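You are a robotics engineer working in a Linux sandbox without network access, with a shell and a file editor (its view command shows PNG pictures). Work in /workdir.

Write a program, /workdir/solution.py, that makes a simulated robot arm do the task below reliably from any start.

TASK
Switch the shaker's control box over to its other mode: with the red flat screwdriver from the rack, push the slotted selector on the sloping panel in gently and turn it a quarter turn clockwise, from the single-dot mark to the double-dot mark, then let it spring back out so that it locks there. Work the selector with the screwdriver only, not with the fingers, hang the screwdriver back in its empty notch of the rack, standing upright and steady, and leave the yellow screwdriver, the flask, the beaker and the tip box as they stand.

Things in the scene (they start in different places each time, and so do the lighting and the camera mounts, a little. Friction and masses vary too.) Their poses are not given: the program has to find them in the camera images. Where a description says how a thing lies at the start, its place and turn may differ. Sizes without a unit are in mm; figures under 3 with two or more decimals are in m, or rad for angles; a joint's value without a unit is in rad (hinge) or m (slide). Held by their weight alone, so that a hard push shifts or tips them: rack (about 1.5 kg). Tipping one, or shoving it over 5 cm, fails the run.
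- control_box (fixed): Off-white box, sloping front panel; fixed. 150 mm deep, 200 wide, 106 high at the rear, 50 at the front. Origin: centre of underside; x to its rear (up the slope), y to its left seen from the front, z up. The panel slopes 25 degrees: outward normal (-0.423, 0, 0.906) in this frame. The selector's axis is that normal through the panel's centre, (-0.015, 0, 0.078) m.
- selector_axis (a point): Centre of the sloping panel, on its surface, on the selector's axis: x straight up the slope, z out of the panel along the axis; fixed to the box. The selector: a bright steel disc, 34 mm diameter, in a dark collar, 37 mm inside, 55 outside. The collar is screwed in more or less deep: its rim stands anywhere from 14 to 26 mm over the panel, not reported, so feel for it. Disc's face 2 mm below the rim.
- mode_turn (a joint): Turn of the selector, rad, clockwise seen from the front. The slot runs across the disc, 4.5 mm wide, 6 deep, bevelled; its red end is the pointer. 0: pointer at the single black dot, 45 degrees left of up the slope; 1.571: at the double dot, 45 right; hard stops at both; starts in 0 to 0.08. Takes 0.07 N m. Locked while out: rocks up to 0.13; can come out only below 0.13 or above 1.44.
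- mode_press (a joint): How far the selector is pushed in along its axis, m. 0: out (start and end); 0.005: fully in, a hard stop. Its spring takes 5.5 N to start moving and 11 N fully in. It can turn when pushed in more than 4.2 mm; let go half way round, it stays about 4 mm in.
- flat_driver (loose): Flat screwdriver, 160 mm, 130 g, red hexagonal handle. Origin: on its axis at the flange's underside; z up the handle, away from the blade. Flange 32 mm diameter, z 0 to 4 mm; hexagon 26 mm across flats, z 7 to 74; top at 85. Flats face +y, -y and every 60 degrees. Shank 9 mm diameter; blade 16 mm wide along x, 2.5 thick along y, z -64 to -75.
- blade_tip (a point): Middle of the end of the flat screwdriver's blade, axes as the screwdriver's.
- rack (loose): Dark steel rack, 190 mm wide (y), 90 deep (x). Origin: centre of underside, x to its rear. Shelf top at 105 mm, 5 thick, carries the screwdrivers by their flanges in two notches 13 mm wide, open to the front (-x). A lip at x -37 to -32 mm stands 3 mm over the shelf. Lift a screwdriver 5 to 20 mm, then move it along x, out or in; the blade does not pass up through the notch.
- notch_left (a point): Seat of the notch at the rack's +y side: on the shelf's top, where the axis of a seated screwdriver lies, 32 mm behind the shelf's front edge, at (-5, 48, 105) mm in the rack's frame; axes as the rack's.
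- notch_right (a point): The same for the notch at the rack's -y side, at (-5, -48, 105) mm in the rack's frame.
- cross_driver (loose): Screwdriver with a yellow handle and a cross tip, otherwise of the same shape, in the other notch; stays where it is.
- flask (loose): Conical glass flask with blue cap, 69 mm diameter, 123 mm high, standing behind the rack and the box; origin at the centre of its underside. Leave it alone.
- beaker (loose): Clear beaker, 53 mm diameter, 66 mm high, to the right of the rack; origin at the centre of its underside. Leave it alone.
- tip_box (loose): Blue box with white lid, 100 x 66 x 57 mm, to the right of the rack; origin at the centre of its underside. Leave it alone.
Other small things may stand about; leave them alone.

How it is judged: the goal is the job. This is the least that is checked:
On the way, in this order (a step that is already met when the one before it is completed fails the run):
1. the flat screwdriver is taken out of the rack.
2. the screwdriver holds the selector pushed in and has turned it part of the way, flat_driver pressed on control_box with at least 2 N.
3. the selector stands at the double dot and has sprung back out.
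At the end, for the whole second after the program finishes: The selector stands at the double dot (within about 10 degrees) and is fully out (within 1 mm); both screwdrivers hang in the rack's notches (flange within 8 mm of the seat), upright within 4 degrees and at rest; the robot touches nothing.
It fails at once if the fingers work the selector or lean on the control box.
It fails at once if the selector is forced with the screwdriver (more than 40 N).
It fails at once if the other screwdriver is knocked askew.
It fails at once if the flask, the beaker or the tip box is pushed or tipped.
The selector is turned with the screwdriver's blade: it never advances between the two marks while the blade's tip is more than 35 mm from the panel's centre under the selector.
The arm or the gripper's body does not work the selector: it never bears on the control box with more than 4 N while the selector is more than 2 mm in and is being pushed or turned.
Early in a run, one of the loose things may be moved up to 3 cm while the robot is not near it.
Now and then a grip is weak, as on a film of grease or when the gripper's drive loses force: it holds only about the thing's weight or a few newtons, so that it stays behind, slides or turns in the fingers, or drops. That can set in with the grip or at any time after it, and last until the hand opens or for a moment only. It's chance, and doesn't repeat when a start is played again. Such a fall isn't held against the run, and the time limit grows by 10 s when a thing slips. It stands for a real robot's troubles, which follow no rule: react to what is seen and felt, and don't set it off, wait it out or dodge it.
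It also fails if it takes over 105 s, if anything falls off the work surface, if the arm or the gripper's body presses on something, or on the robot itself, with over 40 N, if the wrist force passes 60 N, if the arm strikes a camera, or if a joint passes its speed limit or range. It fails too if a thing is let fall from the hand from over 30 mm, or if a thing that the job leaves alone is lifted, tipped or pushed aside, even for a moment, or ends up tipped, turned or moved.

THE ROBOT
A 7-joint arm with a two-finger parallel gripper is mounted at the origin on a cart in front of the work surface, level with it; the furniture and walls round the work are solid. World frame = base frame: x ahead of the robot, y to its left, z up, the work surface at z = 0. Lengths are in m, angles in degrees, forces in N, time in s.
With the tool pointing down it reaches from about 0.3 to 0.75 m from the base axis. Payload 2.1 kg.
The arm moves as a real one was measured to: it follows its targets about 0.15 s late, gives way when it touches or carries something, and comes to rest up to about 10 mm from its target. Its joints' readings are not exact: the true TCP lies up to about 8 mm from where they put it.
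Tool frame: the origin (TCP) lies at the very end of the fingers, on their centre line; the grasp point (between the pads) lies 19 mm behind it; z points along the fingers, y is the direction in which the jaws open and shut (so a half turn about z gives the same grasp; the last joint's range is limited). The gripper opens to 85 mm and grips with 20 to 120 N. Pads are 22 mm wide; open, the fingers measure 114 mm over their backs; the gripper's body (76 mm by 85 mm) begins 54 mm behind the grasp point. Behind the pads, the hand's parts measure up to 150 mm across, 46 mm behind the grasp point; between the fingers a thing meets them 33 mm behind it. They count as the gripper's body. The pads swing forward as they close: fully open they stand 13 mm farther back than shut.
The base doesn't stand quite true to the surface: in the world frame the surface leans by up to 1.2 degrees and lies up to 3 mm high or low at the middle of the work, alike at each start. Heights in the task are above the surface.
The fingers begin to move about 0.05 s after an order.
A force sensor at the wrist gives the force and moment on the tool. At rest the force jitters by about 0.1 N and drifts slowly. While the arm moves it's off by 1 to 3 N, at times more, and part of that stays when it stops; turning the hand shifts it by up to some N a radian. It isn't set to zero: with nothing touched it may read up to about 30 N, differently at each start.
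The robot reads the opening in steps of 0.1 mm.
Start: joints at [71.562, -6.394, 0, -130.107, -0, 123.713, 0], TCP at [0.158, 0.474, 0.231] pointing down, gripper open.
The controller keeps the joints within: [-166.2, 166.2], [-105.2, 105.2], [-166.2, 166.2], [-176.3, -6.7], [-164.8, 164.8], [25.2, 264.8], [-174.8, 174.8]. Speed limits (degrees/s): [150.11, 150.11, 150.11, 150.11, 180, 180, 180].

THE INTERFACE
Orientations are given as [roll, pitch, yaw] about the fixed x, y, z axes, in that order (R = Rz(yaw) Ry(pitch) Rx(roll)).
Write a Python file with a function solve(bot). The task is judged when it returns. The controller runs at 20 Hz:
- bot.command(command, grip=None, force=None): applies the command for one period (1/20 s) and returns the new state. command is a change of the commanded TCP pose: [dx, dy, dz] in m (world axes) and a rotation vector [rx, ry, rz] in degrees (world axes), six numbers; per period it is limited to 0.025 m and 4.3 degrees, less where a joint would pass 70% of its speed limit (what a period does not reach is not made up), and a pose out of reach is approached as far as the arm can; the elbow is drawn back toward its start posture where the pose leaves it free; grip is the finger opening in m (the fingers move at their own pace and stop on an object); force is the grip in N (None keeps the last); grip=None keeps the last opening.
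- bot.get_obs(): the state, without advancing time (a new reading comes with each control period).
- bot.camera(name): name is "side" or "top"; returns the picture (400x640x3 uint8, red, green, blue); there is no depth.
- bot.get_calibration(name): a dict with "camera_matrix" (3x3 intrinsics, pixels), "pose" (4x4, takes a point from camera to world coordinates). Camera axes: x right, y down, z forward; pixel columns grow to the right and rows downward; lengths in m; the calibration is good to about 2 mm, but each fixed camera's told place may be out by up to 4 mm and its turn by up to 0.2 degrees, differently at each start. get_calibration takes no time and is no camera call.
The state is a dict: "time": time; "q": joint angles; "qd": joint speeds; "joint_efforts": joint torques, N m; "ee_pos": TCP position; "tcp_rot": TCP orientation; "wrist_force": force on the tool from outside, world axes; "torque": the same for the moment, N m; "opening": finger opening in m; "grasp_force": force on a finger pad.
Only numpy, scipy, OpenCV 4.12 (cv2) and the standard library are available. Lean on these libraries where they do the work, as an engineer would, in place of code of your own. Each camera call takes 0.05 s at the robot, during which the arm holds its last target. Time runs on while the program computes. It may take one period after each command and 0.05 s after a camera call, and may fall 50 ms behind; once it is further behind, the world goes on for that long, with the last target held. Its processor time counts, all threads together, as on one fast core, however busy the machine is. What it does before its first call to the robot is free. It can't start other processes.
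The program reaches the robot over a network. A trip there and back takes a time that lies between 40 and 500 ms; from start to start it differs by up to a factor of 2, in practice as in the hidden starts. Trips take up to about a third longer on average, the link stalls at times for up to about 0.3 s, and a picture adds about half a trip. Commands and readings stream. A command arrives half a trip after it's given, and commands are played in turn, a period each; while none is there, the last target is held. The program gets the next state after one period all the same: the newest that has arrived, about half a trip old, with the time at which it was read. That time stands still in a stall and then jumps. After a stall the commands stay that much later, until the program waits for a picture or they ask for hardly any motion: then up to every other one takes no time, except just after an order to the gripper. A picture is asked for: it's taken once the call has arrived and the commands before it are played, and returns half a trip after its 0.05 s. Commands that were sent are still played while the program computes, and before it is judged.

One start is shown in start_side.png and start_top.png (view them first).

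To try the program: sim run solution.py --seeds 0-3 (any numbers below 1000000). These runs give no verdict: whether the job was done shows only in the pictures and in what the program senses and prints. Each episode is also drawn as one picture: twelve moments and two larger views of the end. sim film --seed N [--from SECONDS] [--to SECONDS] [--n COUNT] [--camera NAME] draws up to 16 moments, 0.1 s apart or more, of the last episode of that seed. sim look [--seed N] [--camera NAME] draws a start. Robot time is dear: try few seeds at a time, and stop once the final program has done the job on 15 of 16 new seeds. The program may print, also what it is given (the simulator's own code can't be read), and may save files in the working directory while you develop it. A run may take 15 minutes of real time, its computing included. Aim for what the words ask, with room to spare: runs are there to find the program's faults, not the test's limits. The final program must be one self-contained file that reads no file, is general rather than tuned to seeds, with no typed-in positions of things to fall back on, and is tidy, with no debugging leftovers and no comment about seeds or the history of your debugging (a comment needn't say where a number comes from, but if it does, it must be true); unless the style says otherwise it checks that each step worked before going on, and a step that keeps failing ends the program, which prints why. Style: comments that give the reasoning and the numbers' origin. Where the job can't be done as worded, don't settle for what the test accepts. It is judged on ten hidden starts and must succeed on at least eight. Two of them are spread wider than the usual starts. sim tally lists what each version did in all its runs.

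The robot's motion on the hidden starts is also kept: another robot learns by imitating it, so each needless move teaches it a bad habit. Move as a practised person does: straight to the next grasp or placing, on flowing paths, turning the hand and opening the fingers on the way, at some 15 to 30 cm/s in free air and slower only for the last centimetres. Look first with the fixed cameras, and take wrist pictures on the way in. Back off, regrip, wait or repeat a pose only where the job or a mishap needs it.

View /workdir/start_side.png

View /workdir/start_top.png

```bash
cd /workdir; ls -la; sim --help; sim run --help; sim look --help; sim film --help; nproc; python3 -V; python3 -c "import scipy, numpy; print(scipy.__version__, numpy.__version__)"; pip list 2>/dev/null
```

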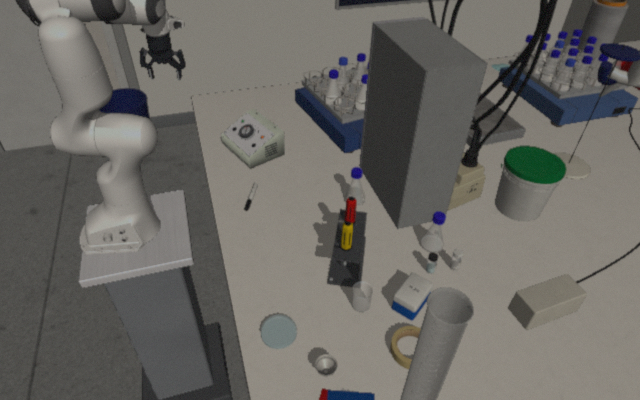

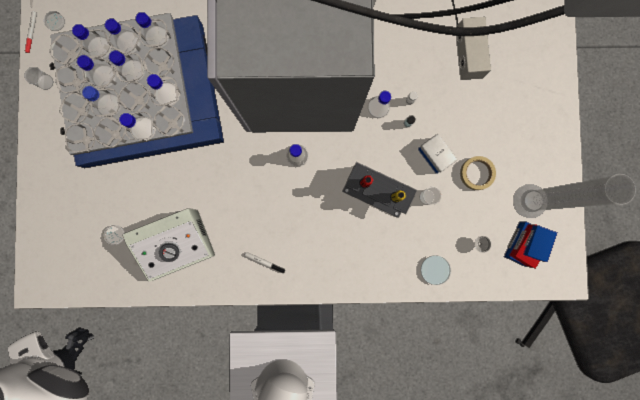

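```text
total 692
drwxr-xr-x  3 agent agent   4096 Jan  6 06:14 .
drwxr-xr-x 23 root  root    4096 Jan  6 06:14 ..
drwxr-xr-x  2 agent agent   4096 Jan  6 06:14 pics
-rw-r--r--  1 agent agent 379827 Jan  1  1970 start_side.png
-rw-r--r--  1 agent agent 313289 Jan  1  1970 start_top.png
usage: sim [-h] {run,look,film,tally} ...

positional arguments:
  {run,look,film,tally}

options:
  -h, --help            show this help message and exit
usage: sim run [-h] [--seeds SEEDS] [--film] program

positional arguments:
  program

options:
  -h, --help     show this help message and exit
  --seeds SEEDS
  --film
usage: sim look [-h] [--seed SEED] [--camera CAMERA]

options:
  -h, --help       show this help message and exit
  --seed SEED
  --camera CAMERA
usage: sim film [-h] [--seed SEED] [--from START] [--to STOP] [--n N]
                [--camera CAMERA]

options:
  -h, --help       show this help message and exit
  --seed SEED
  --from START
  --to STOP
  --n N
  --camera CAMERA
4
Python 3.13.15
1.16.1 2.3.5
```

```bash
cd /workdir; sim look --seed 1; sim look --seed 2 --camera top; ls -la . pics; sim tally
cat > grab.py <<'E'
import numpy as np, cv2, pickle, time, os
def solve(bot):
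    o=bot.get_obs()
    d={'obs':o}
    for n in ('top','side'):
        d[n]=bot.camera(n); d[n+'_cal']=bot.get_calibration(n)
        print(n,d[n+'_cal'], bot.get_obs()['time'])
    d['top2']=bot.camera('top'); d['side2']=bot.camera('side')
    print(o)
    os.makedirs('data',exist_ok=True)
    pickle.dump(d,open('data/g_%d.pkl'%(time.time()*1000),'wb'))
E
sim run grab.py --seeds 0-1; ls data
```

```text
picture: /workdir/pics/look_1.png
picture: /workdir/pics/look_2.png
.:
total 692
drwxr-xr-x  3 agent agent   4096 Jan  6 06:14 .
drwxr-xr-x 23 root  root    4096 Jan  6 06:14 ..
drwxr-xr-x  2 agent agent   4096 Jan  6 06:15 pics
-rw-r--r--  1 agent agent 379827 Jan  1  1970 start_side.png
-rw-r--r--  1 agent agent 313289 Jan  1  1970 start_top.png

pics:
total 696
drwxr-xr-x 2 agent agent   4096 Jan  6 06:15 .
drwxr-xr-x 3 agent agent   4096 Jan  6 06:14 ..
-rw-r--r-- 1 agent agent 381352 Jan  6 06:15 look_1.png
-rw-r--r-- 1 agent agent 316273 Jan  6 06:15 look_2.png
no runs yet
seed 0: ran (2.51 s)
  peaks (forces smoothed over 0.04 s; joint_speed as a share of its limit): {'wrist_N': 0.04, 'joint_speed': 0.0}
  printed:
    top {'camera_matrix': array([[464.19029945,   0.        , 319.70262541],
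           [  0.        , 464.19029945, 202.66114252],
           [  0.        ,   0.        ,   1.        ]]), 'pose': array([[ 0.00405616, -0.99828657,  0.0583736 ,  0.45989251],
           [-0.99983753, -0.00507386, -0.0172965 , -0.0638428 ],
           [ 0.01756304, -0.05829396, -0.99814496,  1.40182916],
           [ 0.        ,  0.        ,  0.        ,  1.        ]])} 0.2167
    side {'camera_matrix': array([[451.77284737,   0.        , 320.23106978],
           [  0.        , 451.77284737, 197.85336841],
           [  0.        ,   0.        ,   1.        ]]), 'pose': array([[ 0.94570271, -0.22119981,  0.23815339,  0.19636112],
           [-0.32497111, -0.62918374,  0.70606062, -1.07118608],
           [-0.00633824, -0.74511641, -0.66690431,  0.99629824],
           [ 0.        ,  0.        ,  0.        ,  1.        ]])} 0.5417
    {'time': 0.0, 'q': array([ 7.15610171e+01, -6.43686102e+00,  1.55466990e-03, -1.30160680e+02,
           -9.61720122e-06,  1.23702502e+02,  2.64832260e-03]), 'qd': array([-0.09687133, -0.03310241, -0.07187503,  0.00385208,  0.0482316 ,
            0.16574453, -0.0094641 ]), 'joint_efforts': array([ 2.62078164e-01, -2.63857011e+01,  2.14598373e-01,  2.30426214e+01,
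            6.69834780e-01,  2.45200666e+00, -1.34378063e-02]), 'ee_pos': array([0.15801917, 0.4739878 , 0.23124828]), 'tcp_rot': array([1.79999817e+02, 2.13169524e-02, 7.15599189e+01]), 'wrist_force': array([  3.76388222,   7.31843508, -12.26375294]), 'torque': array([ 0.18424486, -0.23437586, -0.08535558]), 'grasp_force': 0.0, 'opening': 0.085386}
seed 1: ran (2.56 s)
  peaks (forces smoothed over 0.04 s; joint_speed as a share of its limit): {'wrist_N': 0.04, 'joint_speed': 0.0}
  printed:
    top {'camera_matrix': array([[464.19029945,   0.        , 319.70262541],
           [  0.        , 464.19029945, 202.66114252],
           [  0.        ,   0.        ,   1.        ]]), 'pose': array([[-0.01947776, -0.99924466,  0.03362626,  0.46215873],
           [-0.99954312,  0.01868407, -0.02375843, -0.07533293],
           [ 0.02311221, -0.03407366, -0.99915205,  1.39912933],
           [ 0.        ,  0.        ,  0.        ,  1.        ]])} 0.225
    side {'camera_matrix': array([[451.77284737,   0.        , 320.23106978],
           [  0.        , 451.77284737, 197.85336841],
           [  0.        ,   0.        ,   1.        ]]), 'pose': array([[ 0.95197489, -0.20906893,  0.2236828 ,  0.2137527 ],
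           [-0.30616291, -0.65680158,  0.68911244, -1.06562068],
           [ 0.00284321, -0.72450111, -0.68926777,  1.01927728],
           [ 0.        ,  0.        ,  0.        ,  1.        ]])} 0.5333
    {'time': 0.0, 'q': array([ 7.15627170e+01, -6.43530321e+00, -8.15888599e-04, -1.30162372e+02,
            4.70562775e-04,  1.23706998e+02, -7.11507772e-04]), 'qd': array([-0.08297241,  0.00219586,  0.10946329,  0.08607737,  0.06016252,
            0.09359832,  0.0177664 ]), 'joint_efforts': array([ 2.64533943e-01, -2.63674278e+01,  2.23383031e-01,  2.30643737e+01,
            6.86112434e-01,  2.45902490e+00, -1.37239175e-02]), 'ee_pos': array([0.1580248 , 0.47399298, 0.23122821]), 'tcp_rot': array([-1.79999517e+02,  2.00706218e-02,  7.15623566e+01]), 'wrist_force': array([ 1.11311328, -6.91680617, -3.16075375]), 'torque': array([-0.07676752,  0.01497221, -0.07725658]), 'grasp_force': 0.0, 'opening': 0.085386}
2 run
g_1799216139785.pkl
g_1799216141365.pkl
```

```bash
cd /workdir; sed -i '/print/d' grab.py; sim run grab.py --seeds 2-15 | grep -c ran; ls data; python3 - <<'E'
import pickle,glob,cv2,numpy as np,os
fs=sorted(glob.glob('data/g_*.pkl'))
for i,f in enumerate(fs): os.rename(f,'data/s%d.pkl'%i)
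D=[pickle.load(open('data/s%d.pkl'%i,'rb')) for i in range(16)]
for n in ('top','side'):
    rows=[np.hstack([D[r*3+c][n] for c in range(3)]) for r in range(4)]
    cv2.imwrite('pics/all_%s.png'%n,np.vstack(rows)[:,:,::-1])
print(np.std(D[0]['top'].astype(float)-D[0]['top2']))
E
```

View /workdir/pics/all_top.png

View /workdir/pics/all_side.png

```text
14
g_1799216139785.pkl
g_1799216141365.pkl
g_1799216168079.pkl
g_1799216170261.pkl
g_1799216170461.pkl
g_1799216171255.pkl
g_1799216184757.pkl
g_1799216189014.pkl
g_1799216194448.pkl
g_1799216195034.pkl
g_1799216201142.pkl
g_1799216209259.pkl
g_1799216210074.pkl
g_1799216213379.pkl
g_1799216215732.pkl
g_1799216227285.pkl
0.7879873359639353
```

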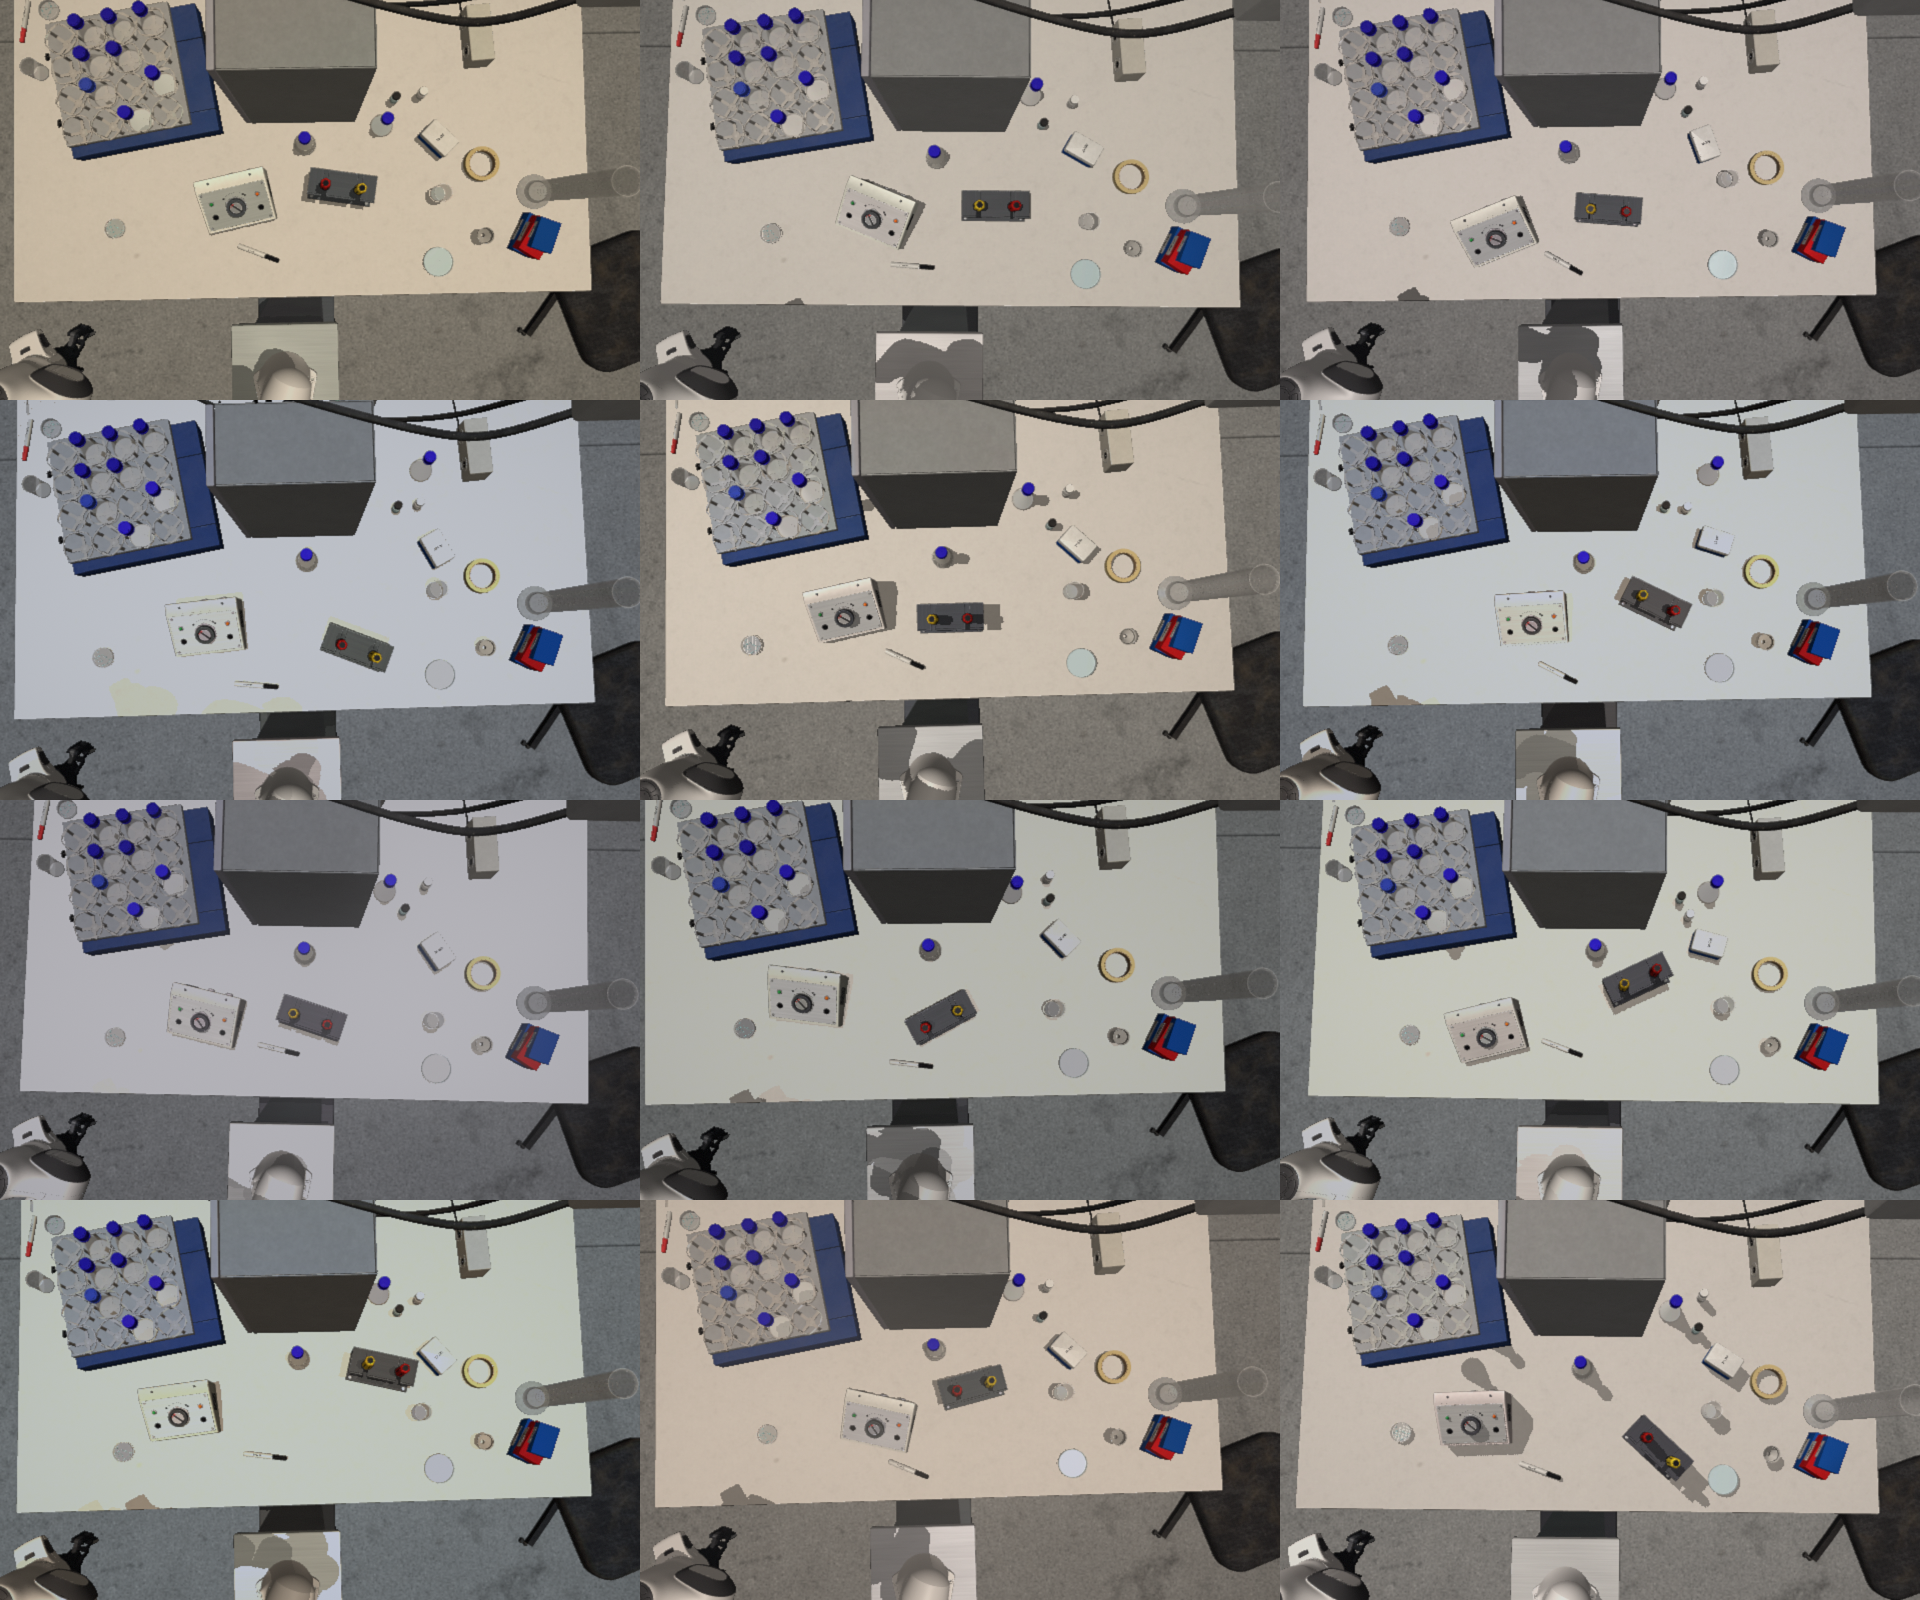

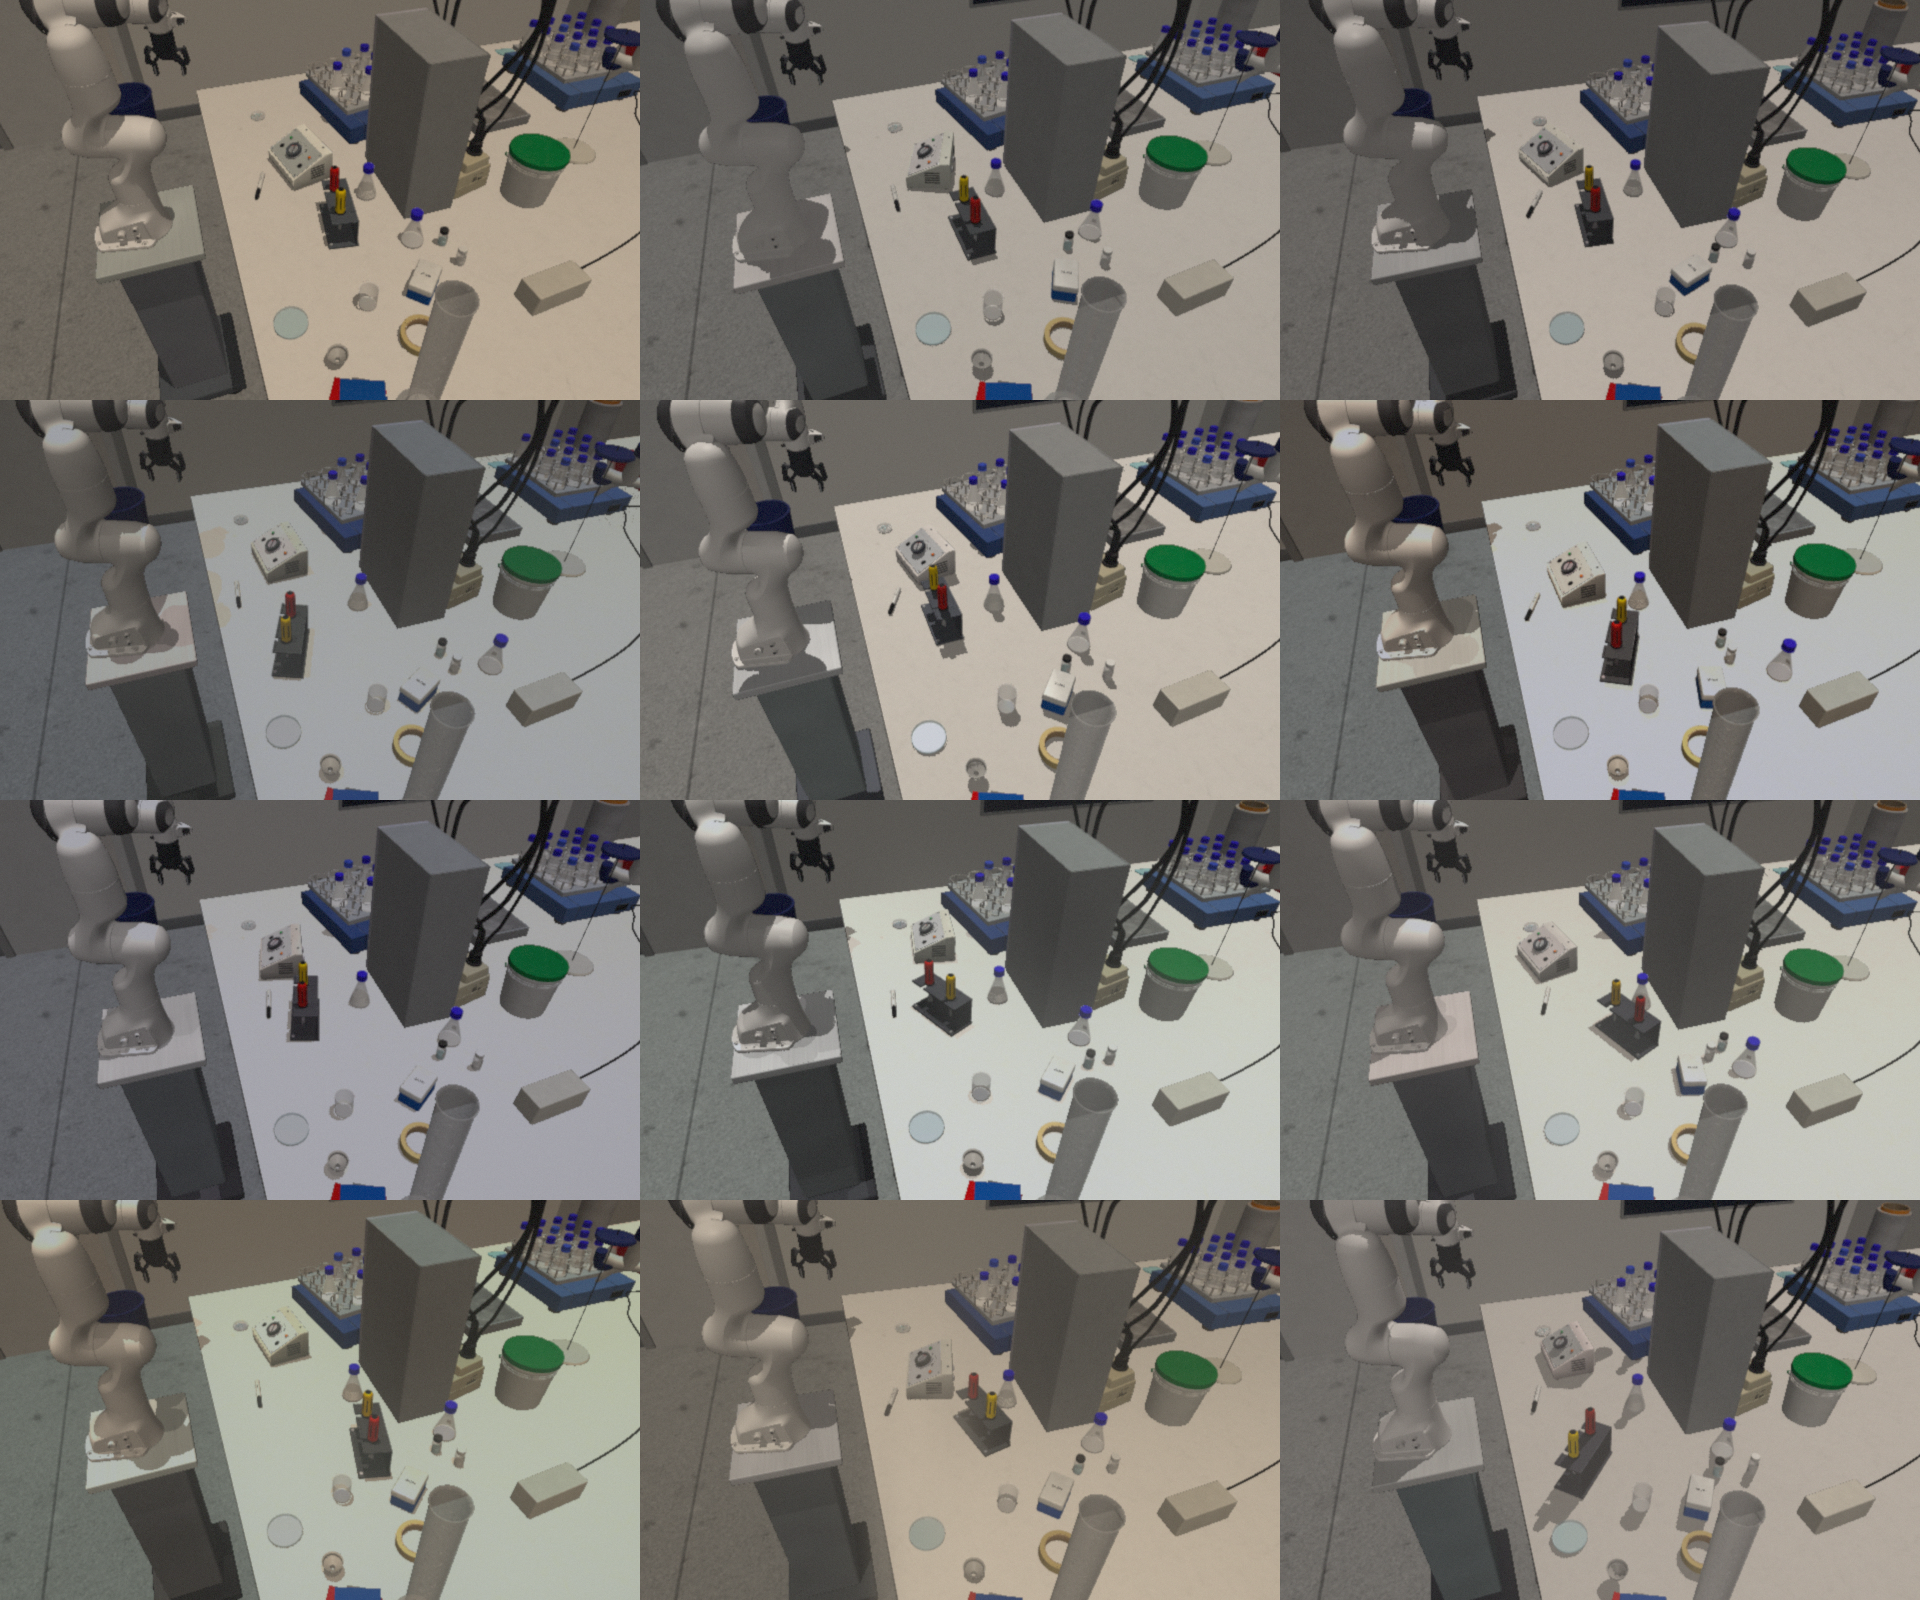

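```bash
cd /workdir; cat > dev.py <<'E'
import pickle,cv2,numpy as np
def load(i): return pickle.load(open('data/s%d.pkl'%i,'rb'))
def crop(im,c,r,s,interp=cv2.INTER_CUBIC):
    x,y=int(c[0]),int(c[1]); im=cv2.copyMakeBorder(im,r,r,r,r,0)
    return cv2.resize(im[y:y+2*r,x:x+2*r],None,fx=s,fy=s,interpolation=interp)
def save(n,rows): cv2.imwrite('pics/'+n+'.png',np.vstack([np.hstack(r) for r in rows])[:,:,::-1])
E
python3 - <<'E'
from dev import *
bt={0:(236,203),1:(238,213),3:(205,228),4:(205,212)}
rt={0:(341,188),1:(356,206),3:(357,247),4:(310,217)}
bs={0:(299,156),1:(290,162),3:(279,153),4:(286,157)}
rs={0:(338,205),1:(333,215),3:(290,235),4:(302,205)}
save('z1',[[crop(load(i)[n],d[i],48,5) for i in d] for n,d in (('top',bt),('top',rt),('side',bs),('side',rs))])
E
```

View /workdir/pics/z1.png

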